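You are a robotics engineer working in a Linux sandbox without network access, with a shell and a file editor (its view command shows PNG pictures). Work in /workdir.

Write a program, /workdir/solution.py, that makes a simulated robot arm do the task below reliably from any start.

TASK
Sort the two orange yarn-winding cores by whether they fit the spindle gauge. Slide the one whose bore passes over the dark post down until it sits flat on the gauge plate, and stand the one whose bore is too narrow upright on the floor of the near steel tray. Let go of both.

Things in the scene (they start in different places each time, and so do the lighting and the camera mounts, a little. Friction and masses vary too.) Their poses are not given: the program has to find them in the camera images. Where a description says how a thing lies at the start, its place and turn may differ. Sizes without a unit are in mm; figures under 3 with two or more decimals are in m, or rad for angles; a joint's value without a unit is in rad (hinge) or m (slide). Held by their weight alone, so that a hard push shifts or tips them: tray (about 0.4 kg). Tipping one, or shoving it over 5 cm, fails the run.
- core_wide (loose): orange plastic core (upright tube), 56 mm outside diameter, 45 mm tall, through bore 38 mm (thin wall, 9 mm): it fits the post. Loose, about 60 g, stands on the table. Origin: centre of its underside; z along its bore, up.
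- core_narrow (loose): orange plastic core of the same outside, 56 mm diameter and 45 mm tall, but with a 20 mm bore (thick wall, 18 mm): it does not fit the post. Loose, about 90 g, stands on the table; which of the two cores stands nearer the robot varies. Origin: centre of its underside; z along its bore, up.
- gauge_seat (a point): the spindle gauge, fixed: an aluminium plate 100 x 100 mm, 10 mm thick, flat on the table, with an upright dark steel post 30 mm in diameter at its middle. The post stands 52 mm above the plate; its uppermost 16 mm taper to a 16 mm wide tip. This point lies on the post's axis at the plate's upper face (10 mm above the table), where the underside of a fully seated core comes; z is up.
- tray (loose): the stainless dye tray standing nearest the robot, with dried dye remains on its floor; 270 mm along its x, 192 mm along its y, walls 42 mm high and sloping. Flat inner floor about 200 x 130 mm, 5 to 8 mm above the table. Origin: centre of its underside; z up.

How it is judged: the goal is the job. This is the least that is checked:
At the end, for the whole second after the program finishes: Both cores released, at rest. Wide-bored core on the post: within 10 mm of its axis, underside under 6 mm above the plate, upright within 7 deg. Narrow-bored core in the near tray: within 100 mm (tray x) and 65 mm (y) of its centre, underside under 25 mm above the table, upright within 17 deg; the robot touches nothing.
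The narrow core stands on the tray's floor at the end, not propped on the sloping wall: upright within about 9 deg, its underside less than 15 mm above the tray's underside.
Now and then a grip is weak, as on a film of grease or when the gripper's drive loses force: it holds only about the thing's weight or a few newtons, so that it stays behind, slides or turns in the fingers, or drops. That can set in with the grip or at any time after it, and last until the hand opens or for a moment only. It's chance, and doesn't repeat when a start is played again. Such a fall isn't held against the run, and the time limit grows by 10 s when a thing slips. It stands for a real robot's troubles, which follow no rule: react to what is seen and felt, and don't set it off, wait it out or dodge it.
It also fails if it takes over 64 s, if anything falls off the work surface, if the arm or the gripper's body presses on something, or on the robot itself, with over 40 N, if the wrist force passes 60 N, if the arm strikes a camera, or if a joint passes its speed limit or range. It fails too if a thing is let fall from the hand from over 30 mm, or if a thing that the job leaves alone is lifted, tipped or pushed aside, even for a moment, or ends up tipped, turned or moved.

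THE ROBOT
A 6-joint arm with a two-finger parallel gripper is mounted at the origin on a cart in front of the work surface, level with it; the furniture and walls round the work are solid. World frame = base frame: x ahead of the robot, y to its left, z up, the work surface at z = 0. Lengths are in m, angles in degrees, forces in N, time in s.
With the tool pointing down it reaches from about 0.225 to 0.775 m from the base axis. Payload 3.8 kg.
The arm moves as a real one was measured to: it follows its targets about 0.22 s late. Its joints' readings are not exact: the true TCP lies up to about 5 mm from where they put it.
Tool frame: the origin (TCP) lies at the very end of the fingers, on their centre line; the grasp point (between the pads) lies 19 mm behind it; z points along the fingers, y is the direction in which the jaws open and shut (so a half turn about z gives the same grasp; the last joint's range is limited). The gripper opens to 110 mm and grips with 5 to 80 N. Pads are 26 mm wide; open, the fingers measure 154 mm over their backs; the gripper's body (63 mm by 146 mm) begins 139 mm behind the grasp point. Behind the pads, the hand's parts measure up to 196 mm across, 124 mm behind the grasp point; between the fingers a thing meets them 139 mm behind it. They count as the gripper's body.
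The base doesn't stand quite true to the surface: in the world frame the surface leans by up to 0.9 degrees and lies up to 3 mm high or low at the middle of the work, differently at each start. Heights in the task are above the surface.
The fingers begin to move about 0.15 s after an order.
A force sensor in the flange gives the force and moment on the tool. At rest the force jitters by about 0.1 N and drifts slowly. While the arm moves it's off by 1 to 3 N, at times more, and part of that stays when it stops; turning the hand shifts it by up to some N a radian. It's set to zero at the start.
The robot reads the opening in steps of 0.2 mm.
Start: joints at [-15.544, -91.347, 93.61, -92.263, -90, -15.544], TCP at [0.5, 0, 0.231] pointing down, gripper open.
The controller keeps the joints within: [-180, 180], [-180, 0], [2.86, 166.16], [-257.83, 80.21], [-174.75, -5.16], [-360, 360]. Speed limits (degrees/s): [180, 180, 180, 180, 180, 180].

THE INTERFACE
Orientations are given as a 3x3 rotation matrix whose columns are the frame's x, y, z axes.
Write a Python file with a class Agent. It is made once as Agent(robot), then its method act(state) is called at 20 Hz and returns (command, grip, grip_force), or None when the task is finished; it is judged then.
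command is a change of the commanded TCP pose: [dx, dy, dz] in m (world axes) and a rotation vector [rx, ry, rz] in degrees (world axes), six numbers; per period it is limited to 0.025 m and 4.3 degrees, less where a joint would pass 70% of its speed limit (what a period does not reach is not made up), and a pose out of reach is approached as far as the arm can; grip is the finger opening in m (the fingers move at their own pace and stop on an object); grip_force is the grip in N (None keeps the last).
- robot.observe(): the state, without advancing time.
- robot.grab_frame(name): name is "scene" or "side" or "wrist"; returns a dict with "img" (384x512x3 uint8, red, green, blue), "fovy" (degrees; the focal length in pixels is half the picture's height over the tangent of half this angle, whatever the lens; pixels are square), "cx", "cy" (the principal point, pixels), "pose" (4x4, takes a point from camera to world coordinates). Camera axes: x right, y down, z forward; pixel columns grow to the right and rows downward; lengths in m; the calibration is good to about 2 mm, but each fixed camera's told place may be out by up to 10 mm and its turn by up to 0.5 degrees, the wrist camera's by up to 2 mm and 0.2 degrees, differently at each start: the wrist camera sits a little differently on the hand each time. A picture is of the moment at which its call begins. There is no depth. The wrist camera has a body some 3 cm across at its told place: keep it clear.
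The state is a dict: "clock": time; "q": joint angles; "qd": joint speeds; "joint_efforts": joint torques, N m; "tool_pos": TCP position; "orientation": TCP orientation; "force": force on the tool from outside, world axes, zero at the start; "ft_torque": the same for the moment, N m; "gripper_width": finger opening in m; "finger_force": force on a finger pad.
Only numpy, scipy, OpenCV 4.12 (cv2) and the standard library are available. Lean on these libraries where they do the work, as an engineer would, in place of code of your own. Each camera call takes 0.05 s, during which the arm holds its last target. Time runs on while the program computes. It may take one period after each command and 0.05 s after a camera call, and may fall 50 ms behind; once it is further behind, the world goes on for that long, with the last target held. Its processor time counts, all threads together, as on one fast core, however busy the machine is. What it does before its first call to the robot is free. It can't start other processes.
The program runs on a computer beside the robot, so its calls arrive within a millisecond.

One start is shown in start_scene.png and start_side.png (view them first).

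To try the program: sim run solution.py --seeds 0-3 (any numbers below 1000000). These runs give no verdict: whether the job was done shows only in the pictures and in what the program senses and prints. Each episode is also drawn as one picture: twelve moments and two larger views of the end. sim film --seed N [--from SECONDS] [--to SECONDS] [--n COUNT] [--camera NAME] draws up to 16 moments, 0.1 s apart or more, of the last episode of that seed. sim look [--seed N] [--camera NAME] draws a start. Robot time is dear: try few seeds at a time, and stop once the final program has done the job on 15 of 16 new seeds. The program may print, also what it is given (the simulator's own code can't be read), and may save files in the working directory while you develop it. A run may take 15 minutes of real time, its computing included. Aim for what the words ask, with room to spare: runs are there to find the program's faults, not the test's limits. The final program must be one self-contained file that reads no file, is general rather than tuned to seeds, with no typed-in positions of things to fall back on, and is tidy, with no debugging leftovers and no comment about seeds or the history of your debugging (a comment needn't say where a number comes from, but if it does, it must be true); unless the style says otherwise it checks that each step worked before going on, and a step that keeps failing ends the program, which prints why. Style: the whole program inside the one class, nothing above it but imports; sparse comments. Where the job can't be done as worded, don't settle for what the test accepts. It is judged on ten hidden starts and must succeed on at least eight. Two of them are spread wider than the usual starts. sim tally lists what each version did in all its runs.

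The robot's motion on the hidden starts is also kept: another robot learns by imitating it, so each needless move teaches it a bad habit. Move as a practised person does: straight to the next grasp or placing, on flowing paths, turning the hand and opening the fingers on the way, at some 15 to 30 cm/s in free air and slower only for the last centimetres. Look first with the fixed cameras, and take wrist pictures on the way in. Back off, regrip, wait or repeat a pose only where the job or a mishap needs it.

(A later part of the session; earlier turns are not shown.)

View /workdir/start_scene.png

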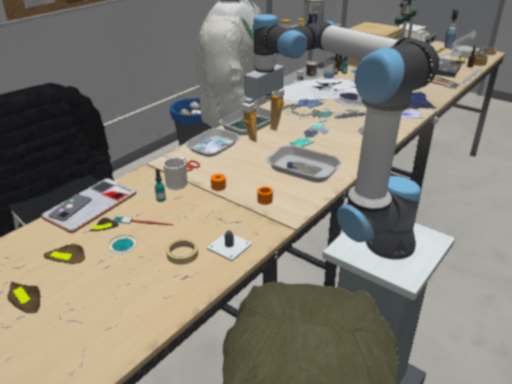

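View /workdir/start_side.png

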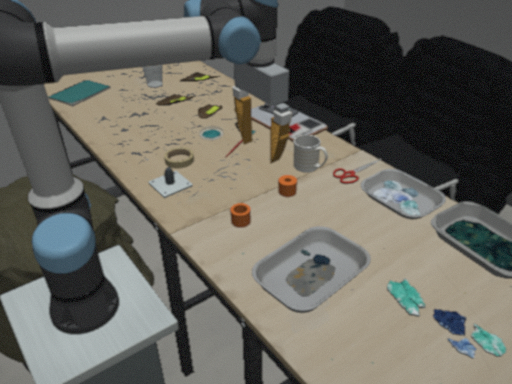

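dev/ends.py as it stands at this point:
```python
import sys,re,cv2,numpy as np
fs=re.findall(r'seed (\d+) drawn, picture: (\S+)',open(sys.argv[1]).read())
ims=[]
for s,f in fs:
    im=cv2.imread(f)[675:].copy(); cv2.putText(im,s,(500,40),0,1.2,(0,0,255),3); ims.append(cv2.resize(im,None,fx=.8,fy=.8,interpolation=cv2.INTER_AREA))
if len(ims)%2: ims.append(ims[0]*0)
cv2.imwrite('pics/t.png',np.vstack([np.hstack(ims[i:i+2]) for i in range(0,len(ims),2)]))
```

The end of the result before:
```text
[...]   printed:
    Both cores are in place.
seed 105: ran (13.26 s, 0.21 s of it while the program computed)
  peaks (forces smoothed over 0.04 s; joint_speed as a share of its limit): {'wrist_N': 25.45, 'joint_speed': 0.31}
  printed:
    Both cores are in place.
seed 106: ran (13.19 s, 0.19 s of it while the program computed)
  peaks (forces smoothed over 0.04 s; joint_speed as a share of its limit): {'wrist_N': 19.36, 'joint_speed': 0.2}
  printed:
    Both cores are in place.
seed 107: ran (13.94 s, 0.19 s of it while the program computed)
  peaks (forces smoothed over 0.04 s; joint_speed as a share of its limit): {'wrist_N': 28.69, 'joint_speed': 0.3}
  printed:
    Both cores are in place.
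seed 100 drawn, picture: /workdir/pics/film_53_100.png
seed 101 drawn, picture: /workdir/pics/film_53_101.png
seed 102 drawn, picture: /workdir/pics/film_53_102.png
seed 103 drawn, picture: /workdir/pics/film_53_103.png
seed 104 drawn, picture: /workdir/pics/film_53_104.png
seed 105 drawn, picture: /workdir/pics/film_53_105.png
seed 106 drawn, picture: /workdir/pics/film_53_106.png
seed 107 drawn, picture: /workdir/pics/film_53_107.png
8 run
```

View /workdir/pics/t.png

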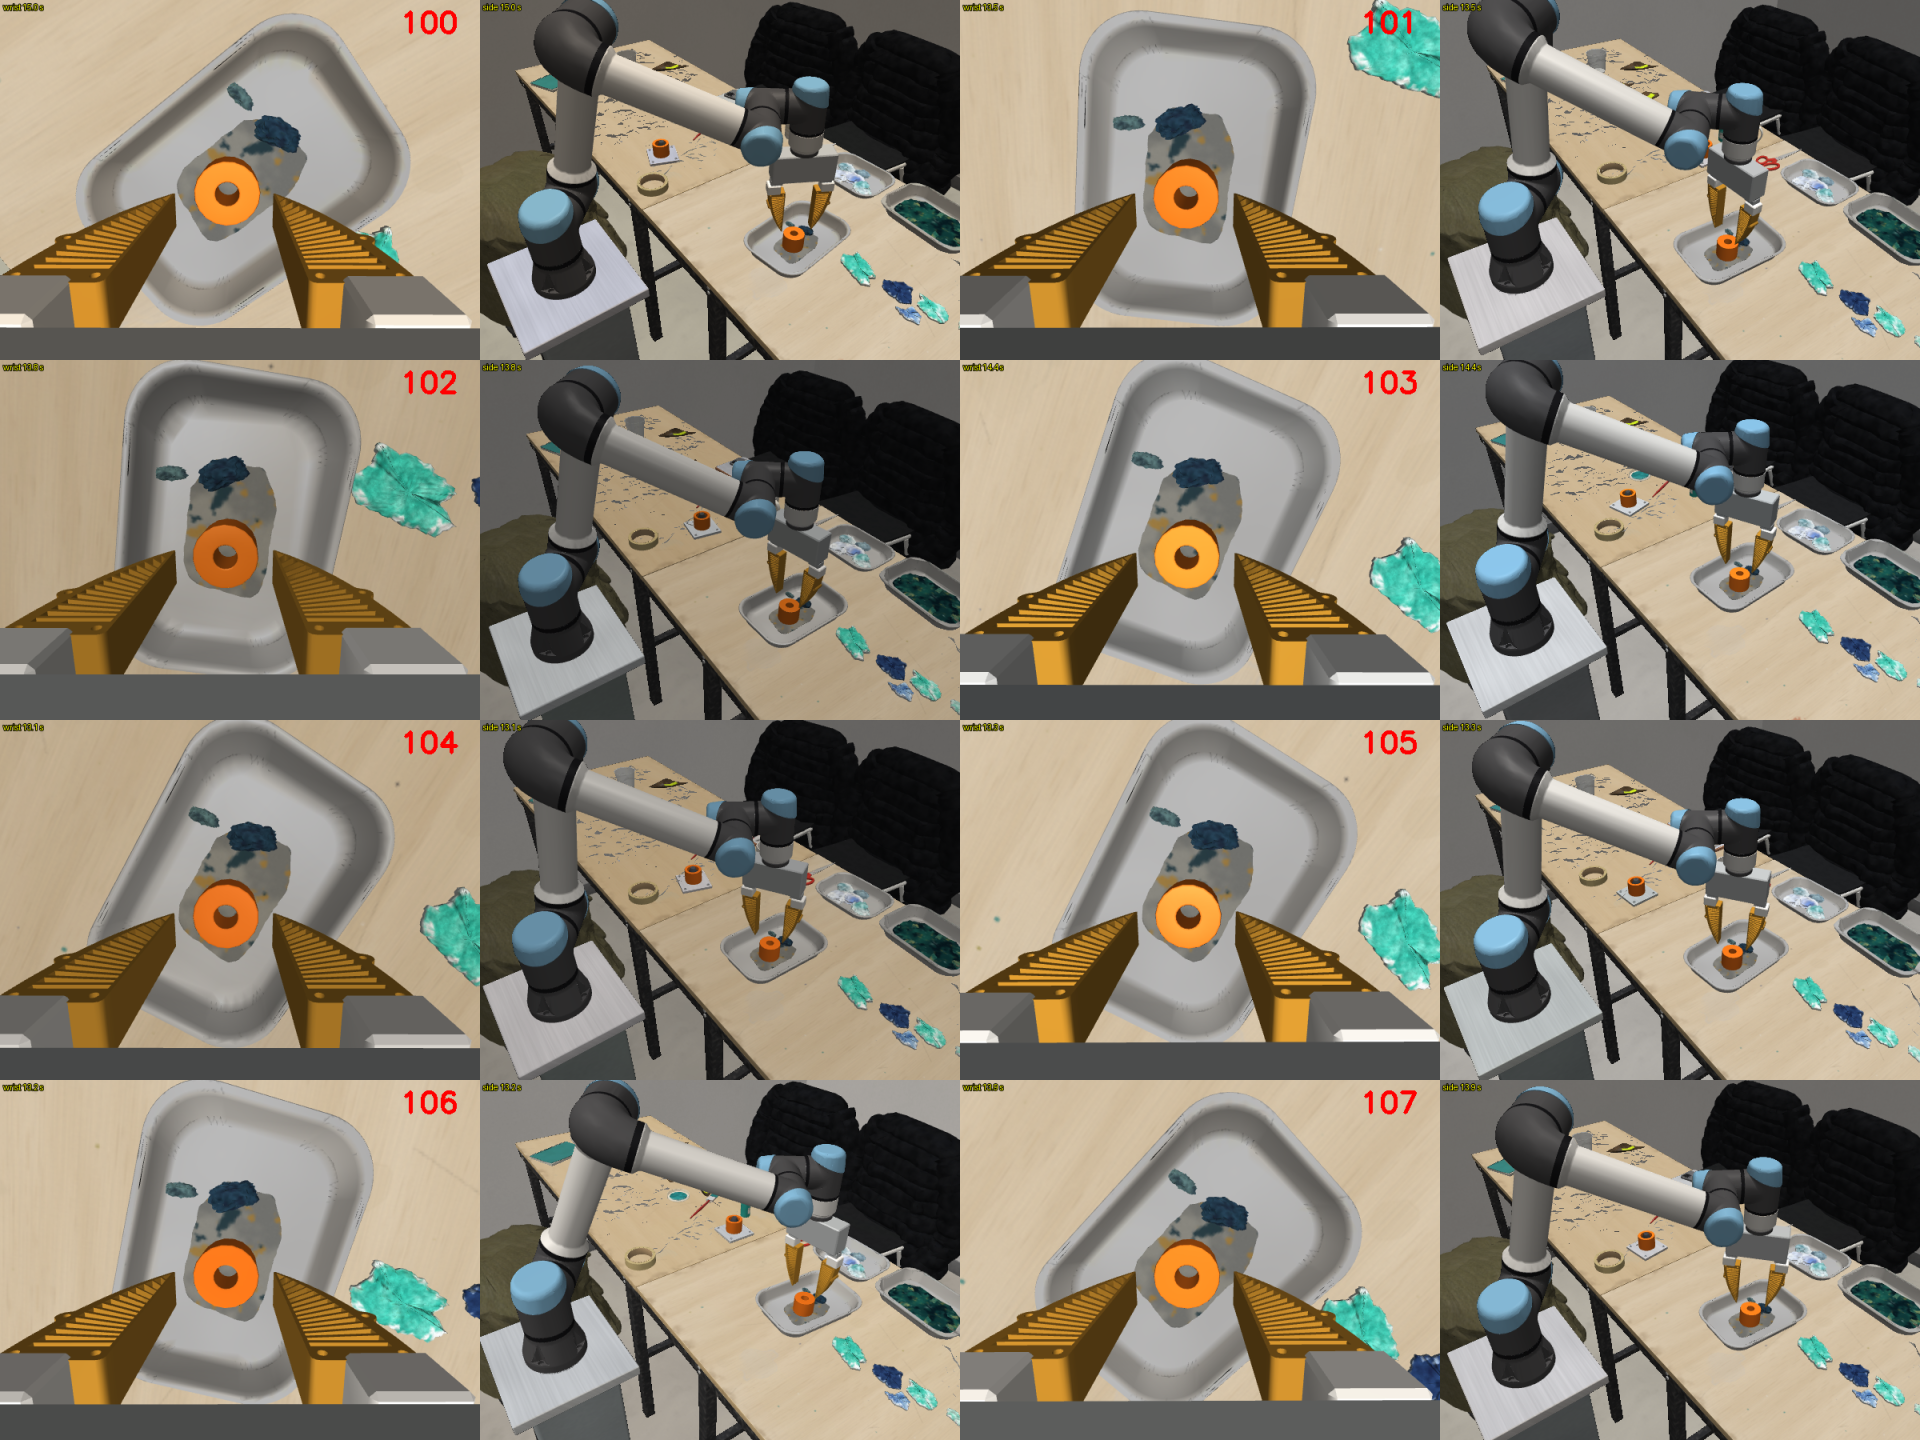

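```bash
cd /workdir; sim run solution.py --seeds 108-115 | tee dev/f2.log | grep -v drawn; python3 dev/ends.py dev/f2.log
```

View /workdir/pics/t.png

View /workdir/pics/film_53_101.png

```text
seed 108: ran (13.97 s, 0.23 s of it while the program computed)
  peaks (forces smoothed over 0.04 s; joint_speed as a share of its limit): {'wrist_N': 25.71, 'joint_speed': 0.22}
  printed:
    Both cores are in place.
seed 109: ran (13.76 s, 0.21 s of it while the program computed)
  peaks (forces smoothed over 0.04 s; joint_speed as a share of its limit): {'wrist_N': 21.68, 'joint_speed': 0.24}
  printed:
    Both cores are in place.
seed 110: ran (14.11 s, 0.21 s of it while the program computed)
  peaks (forces smoothed over 0.04 s; joint_speed as a share of its limit): {'wrist_N': 23.01, 'joint_speed': 0.3}
  printed:
    Both cores are in place.
seed 111: ran (13.92 s, 0.23 s of it while the program computed)
  peaks (forces smoothed over 0.04 s; joint_speed as a share of its limit): {'wrist_N': 31.36, 'joint_speed': 0.36}
  printed:
    Both cores are in place.
seed 112: ran (14.47 s, 0.17 s of it while the program computed)
  peaks (forces smoothed over 0.04 s; joint_speed as a share of its limit): {'wrist_N': 21.51, 'joint_speed': 0.27}
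  printed:
    Both cores are in place.
seed 113: ran (16.3 s, 0.2 s of it while the program computed)
  peaks (forces smoothed over 0.04 s; joint_speed as a share of its limit): {'wrist_N': 26.77, 'joint_speed': 0.2}
  printed:
    Recovering: the core has shifted in the fingers
    Both cores are in place.
seed 114: ran (13.91 s, 0.21 s of it while the program computed)
  peaks (forces smoothed over 0.04 s; joint_speed as a share of its limit): {'wrist_N': 22.47, 'joint_speed': 0.19}
  printed:
    Both cores are in place.
seed 115: ran (19.5 s, 0.2 s of it while the program computed)
  peaks (forces smoothed over 0.04 s; joint_speed as a share of its limit): {'wrist_N': 22.17, 'joint_speed': 0.19}
  printed:
    Recovering: the grip has gone weak
    Recovering: the grip has gone weak
    Both cores are in place.
8 run
```

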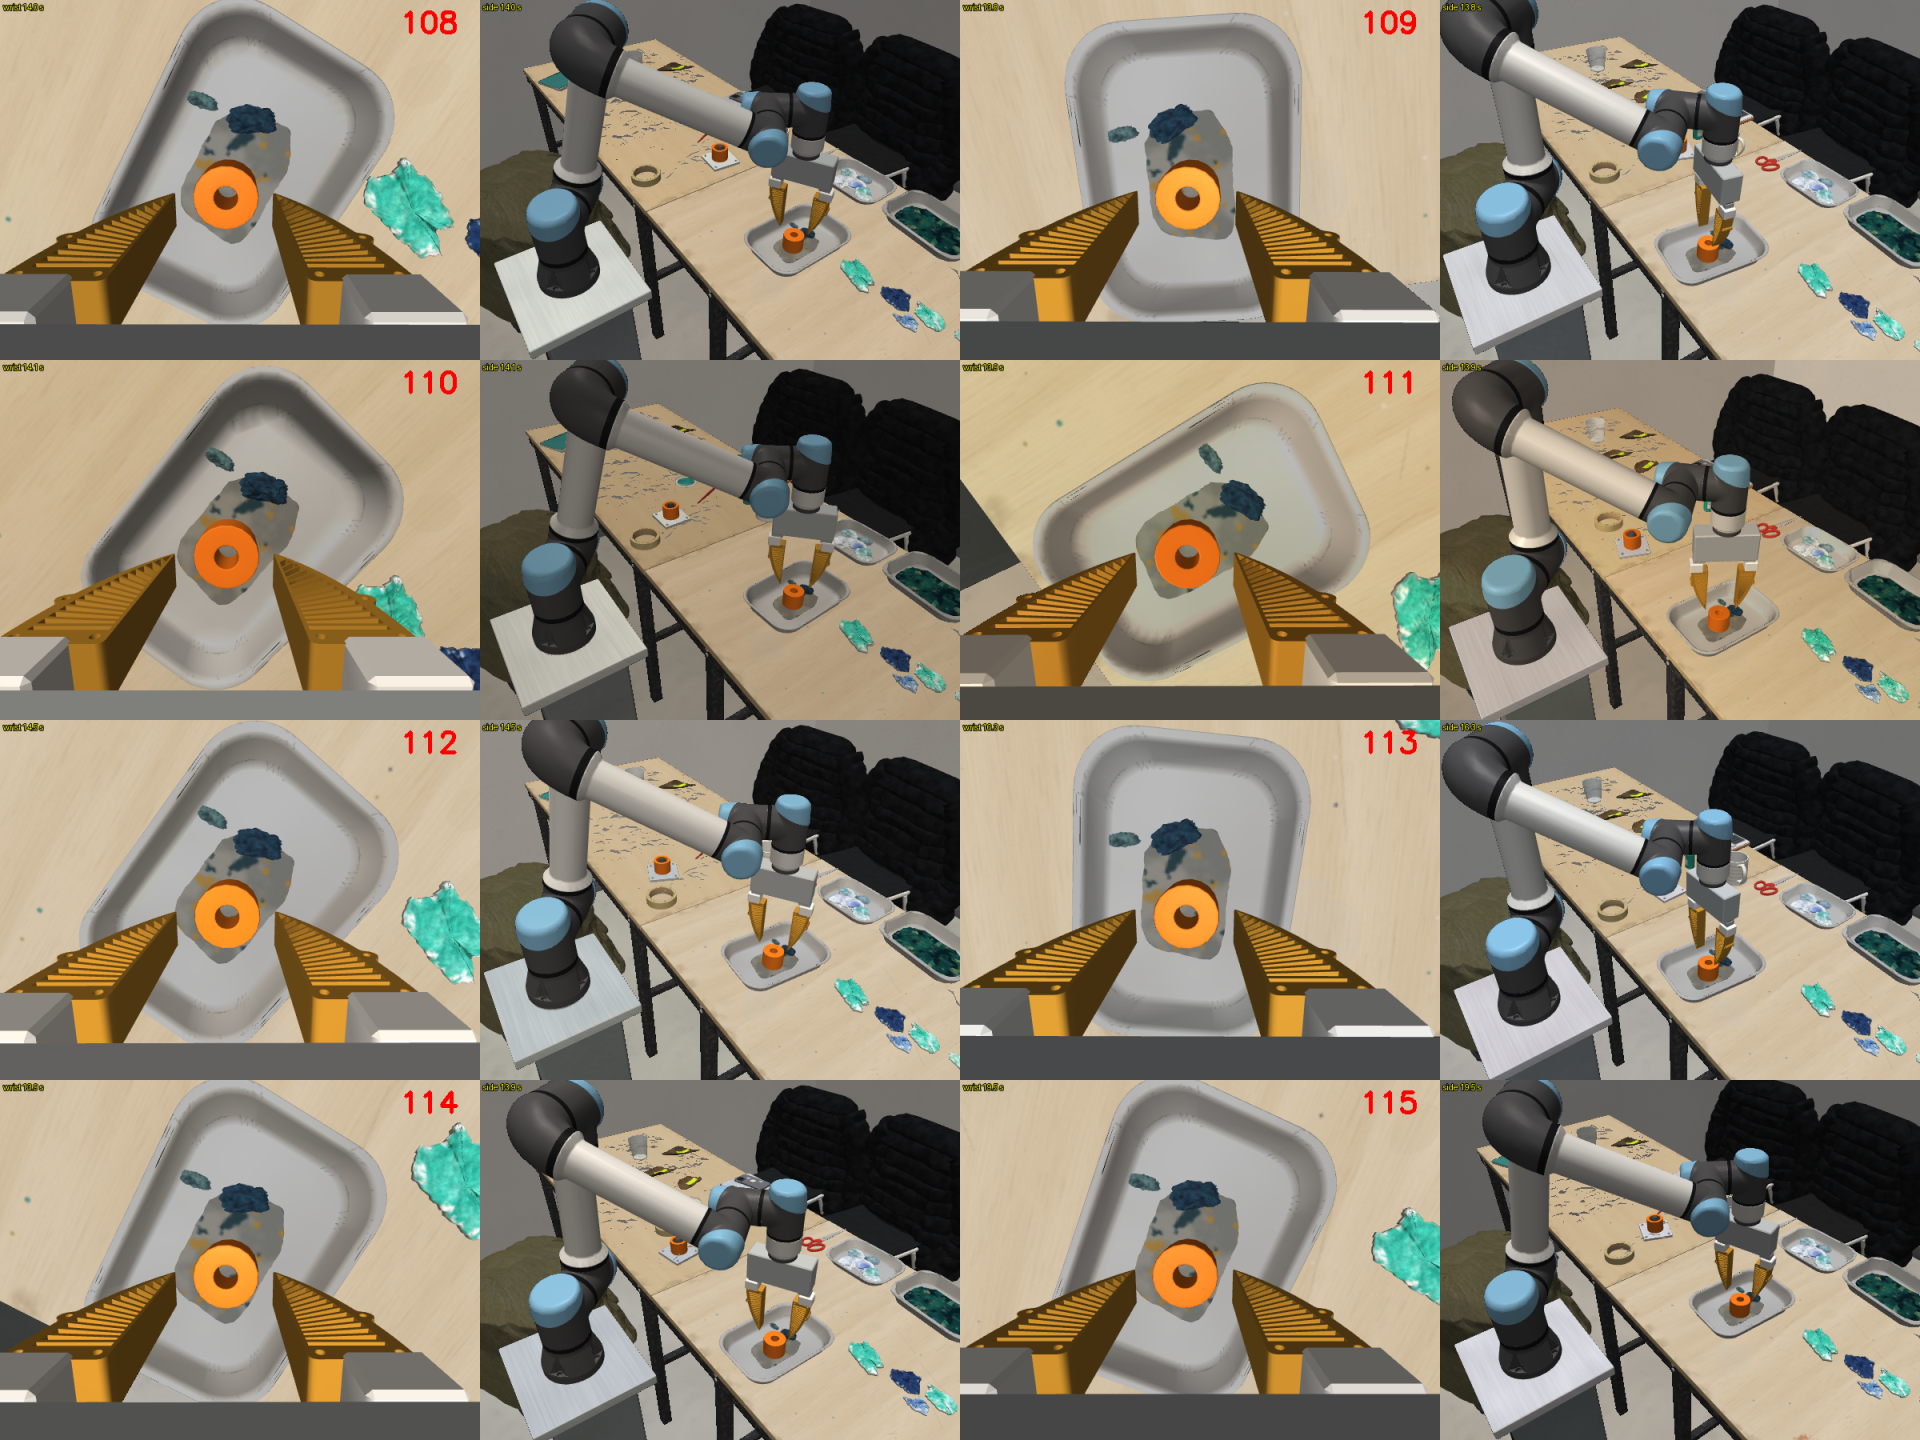

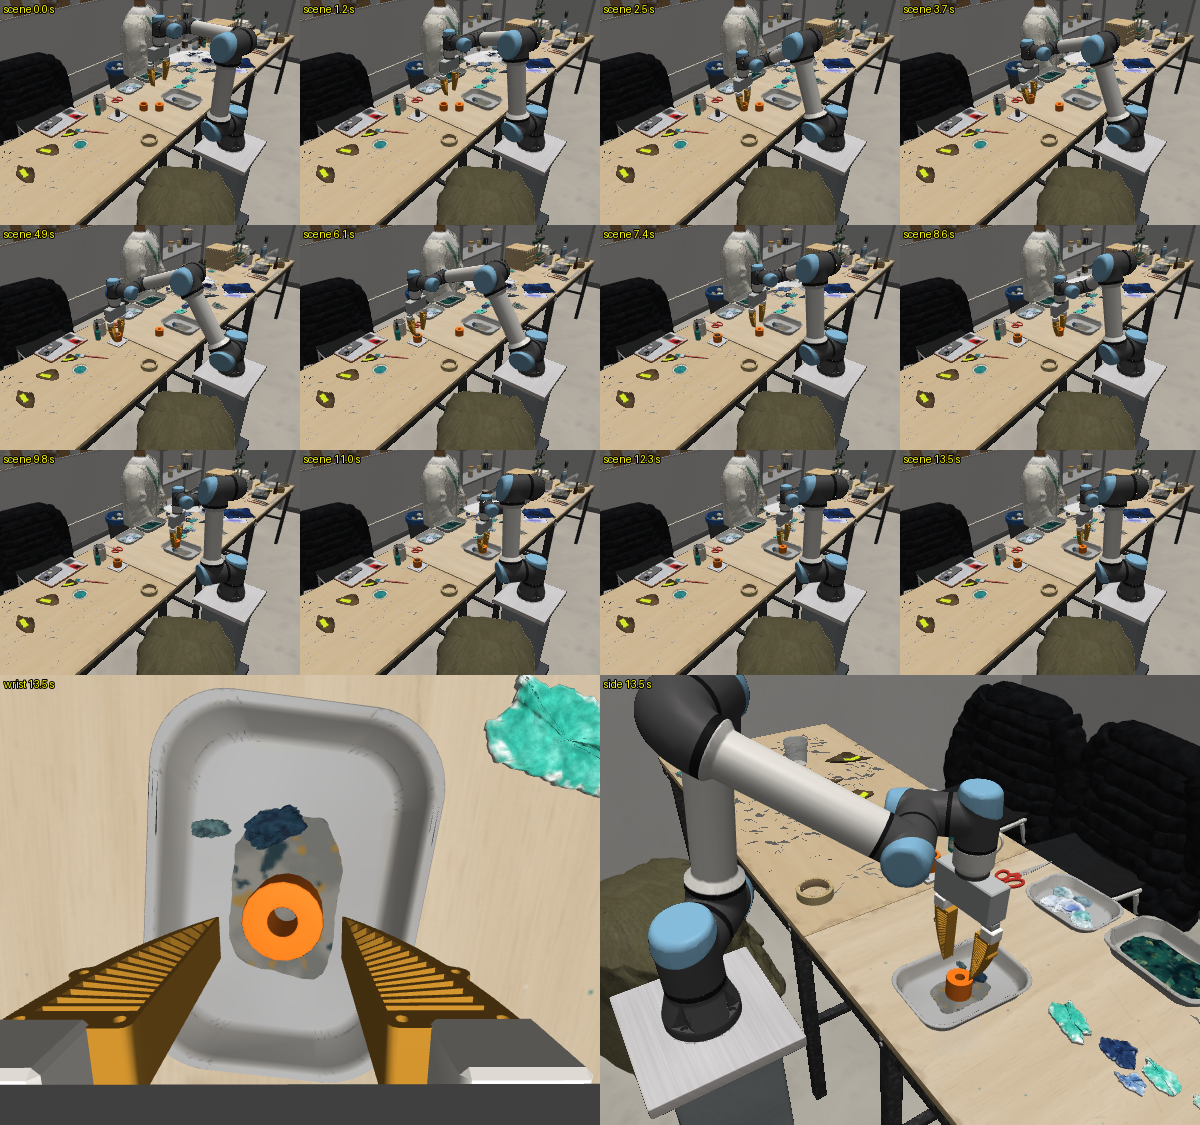

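```bash
cd /workdir; python3 - <<'E'
import re,cv2,numpy as np
fs=dict(re.findall(r'seed (\d+) drawn, picture: (\S+)',open('dev/f2.log').read()))
cv2.imwrite('pics/t.png',np.vstack([cv2.imread(fs[s])[:675] for s in ('109','113','115')]))
E
sim film --seed 113 --from 2 --to 12 --n 16 --camera wrist; sim tally | tail -20; sed -n 484,770p solution.py | grep -n "#" ; awk 'length>120' solution.py; grep -nE "log|seed|open\(" solution.py
```

View /workdir/pics/t.png

```text
picture: /workdir/pics/part_2_113.png
version 1, dev/cap.py: 2 runs, on seeds 0-1; peak wrist force 0 N, highest fall 0 mm, largest shift of a thing to be left alone 0 mm
version 2, dev/cap.py: 12 runs, on seeds 0-11; peak wrist force 0 N, highest fall 0 mm, largest shift of a thing to be left alone 0 mm
version 3, dev/logged.py: 1 runs, on seeds 0; peak wrist force 13 N, highest fall 10 mm, largest shift of a thing to be left alone 0 mm
version 4, dev/logged.py: 2 runs, on seeds 0-1; peak wrist force 25 N, highest fall 0 mm, largest shift of a thing to be left alone 0 mm
version 5, dev/logged.py: 6 runs, on seeds 2-7; peak wrist force 26 N, highest fall 0 mm, largest shift of a thing to be left alone 0 mm
version 6, dev/logged.py: 6 runs, on seeds 8-13; peak wrist force 29 N, highest fall 0 mm, largest shift of a thing to be left alone 0 mm
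version 7, dev/logged.py: 4 runs, on seeds 8-11; peak wrist force 29 N, highest fall 62 mm, largest shift of a thing to be left alone 0 mm
version 8, dev/logged.py: 6 runs, on seeds 8-13; peak wrist force 30 N, highest fall 62 mm, largest shift of a thing to be left alone 0 mm
version 9, dev/logged.py: 4 runs, on seeds 8-11; peak wrist force 28 N, highest fall 53 mm, largest shift of a thing to be left alone 0 mm
version 10, dev/logged.py: 2 runs, on seeds 10-11; peak wrist force 26 N, highest fall 12 mm, largest shift of a thing to be left alone 0 mm
version 11, solution.py as it stands: 16 runs, on seeds 100-115; peak wrist force 31 N, highest fall 0 mm, largest shift of a thing to be left alone 0 mm
16:    # Pictures and shape fitting
32:        # Colours are judged against the table's wood, which takes the lighting out.
89:        # Core and post are less blue than what lies behind them, so the edge is placed by blueness.
120:        # The height comes from the apparent size, which only an outline closed all round gives well.
159:    # The first look: score maps on a grid over the table
231:        # The core is to stand near the middle, a little away from the thickest, bluest dye.
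562:        blob = cv2.morphologyEx(window & mask, cv2.MORPH_OPEN, np.ones((3, 3), np.uint8))
734:            shaded = cv2.morphologyEx(shaded.astype(np.uint8), cv2.MORPH_CLOSE, np.ones((5, 5), np.uint8))
739:        heights = np.r_[0, levels][np.logical_and.accumulate(filled).sum(0)]
```

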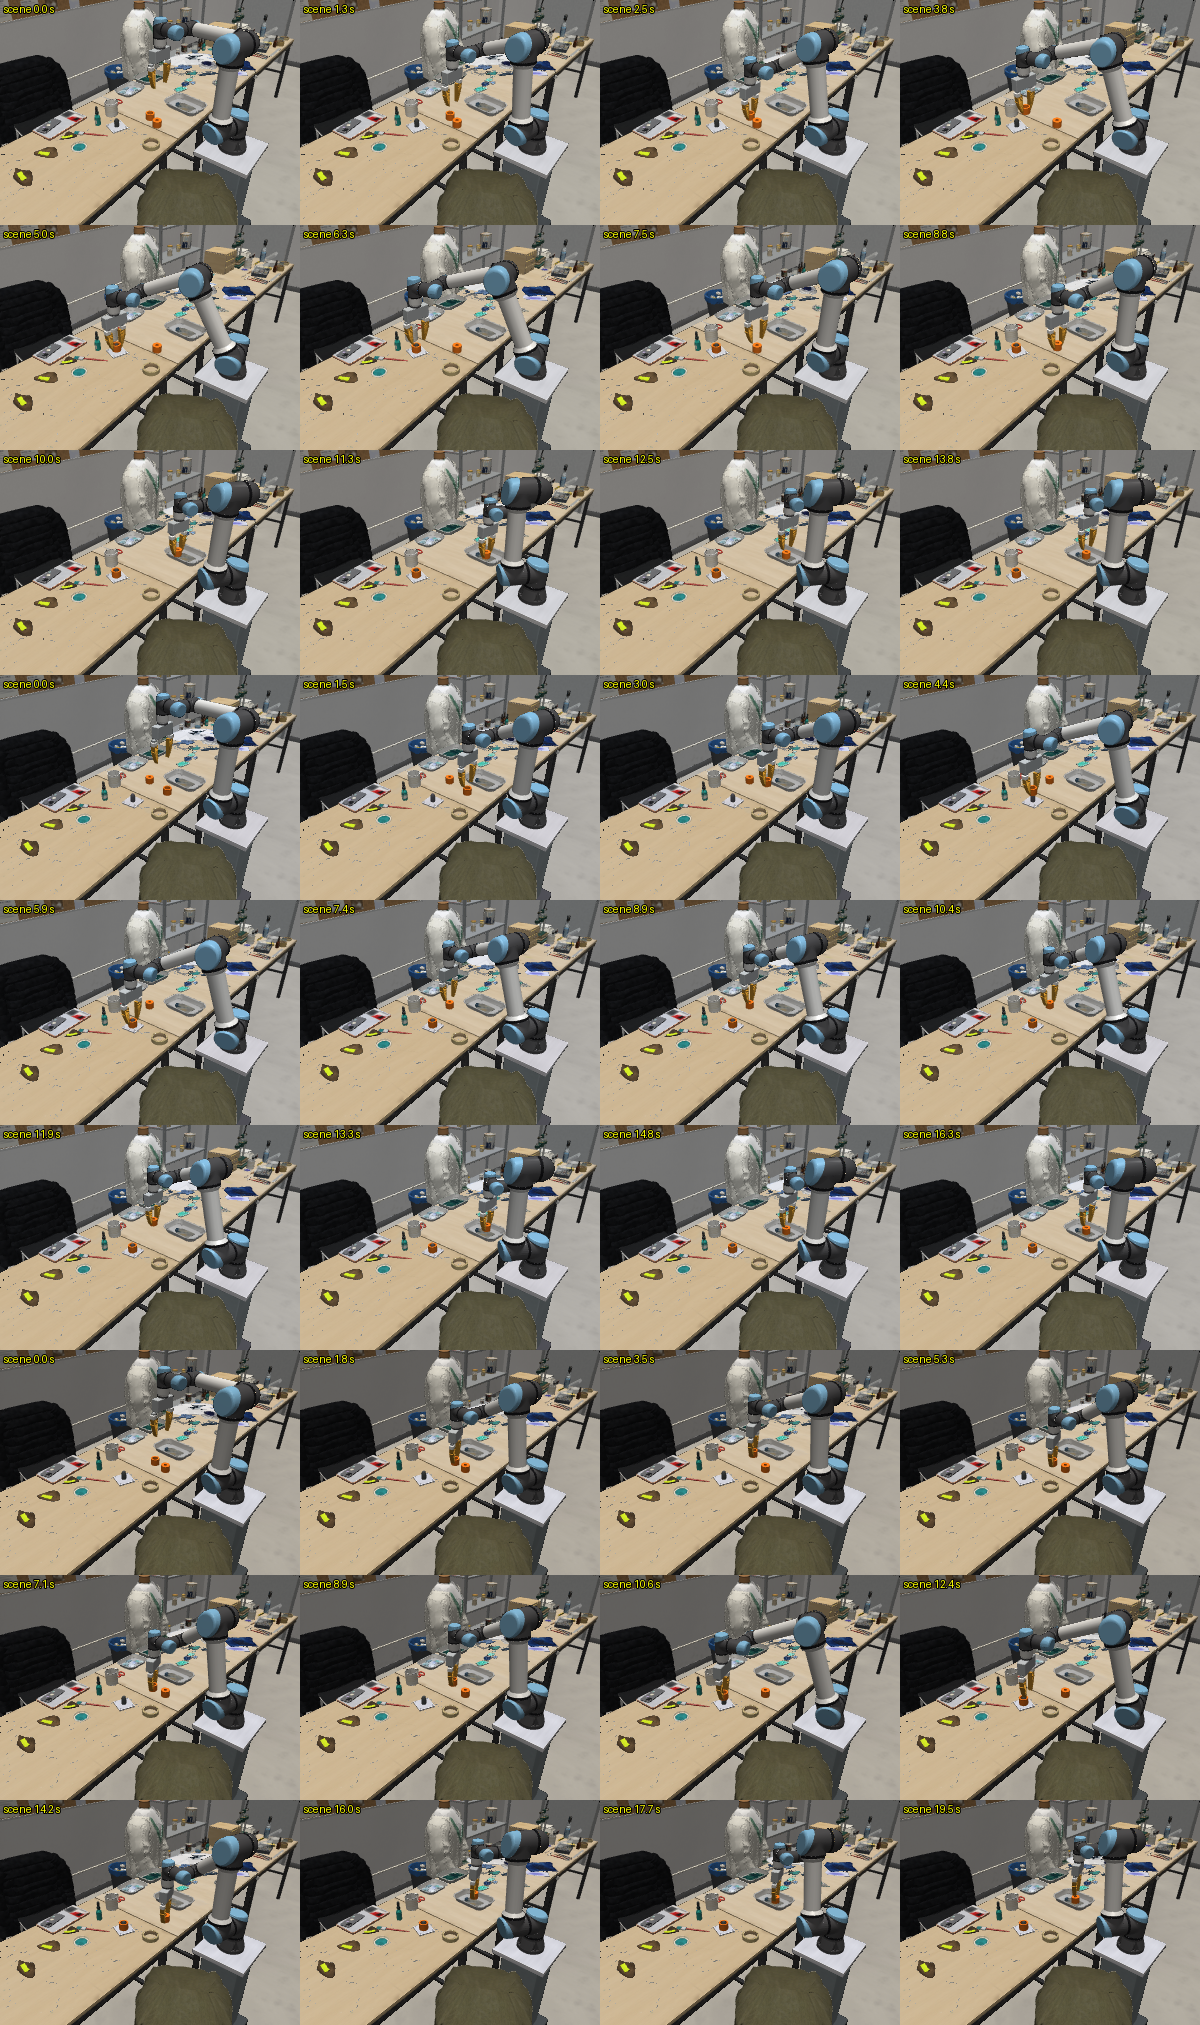

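```bash
cd /workdir; sim film --seed 113 --from 8.2 --to 11.2 --n 16 --camera wrist
```

View /workdir/pics/part_3_113.png

```text
picture: /workdir/pics/part_3_113.png
```

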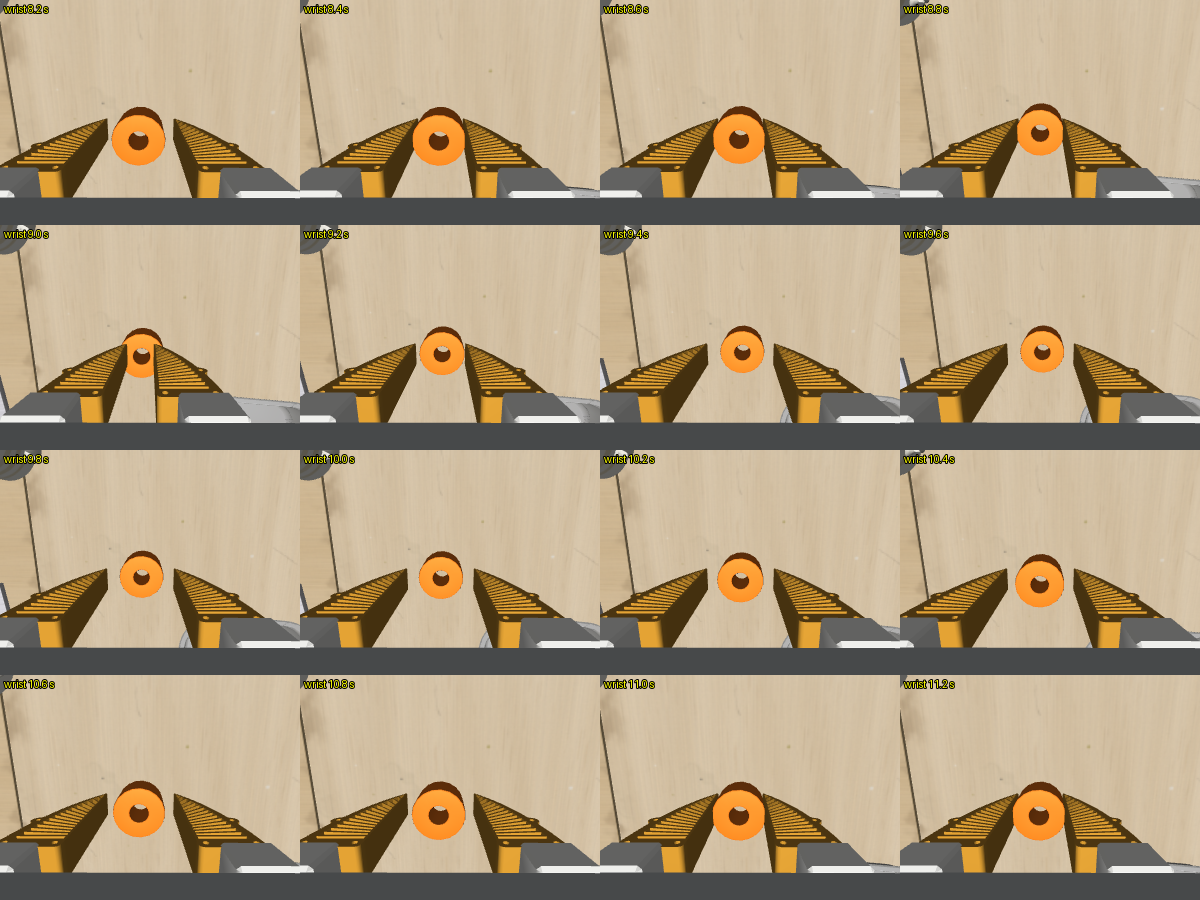

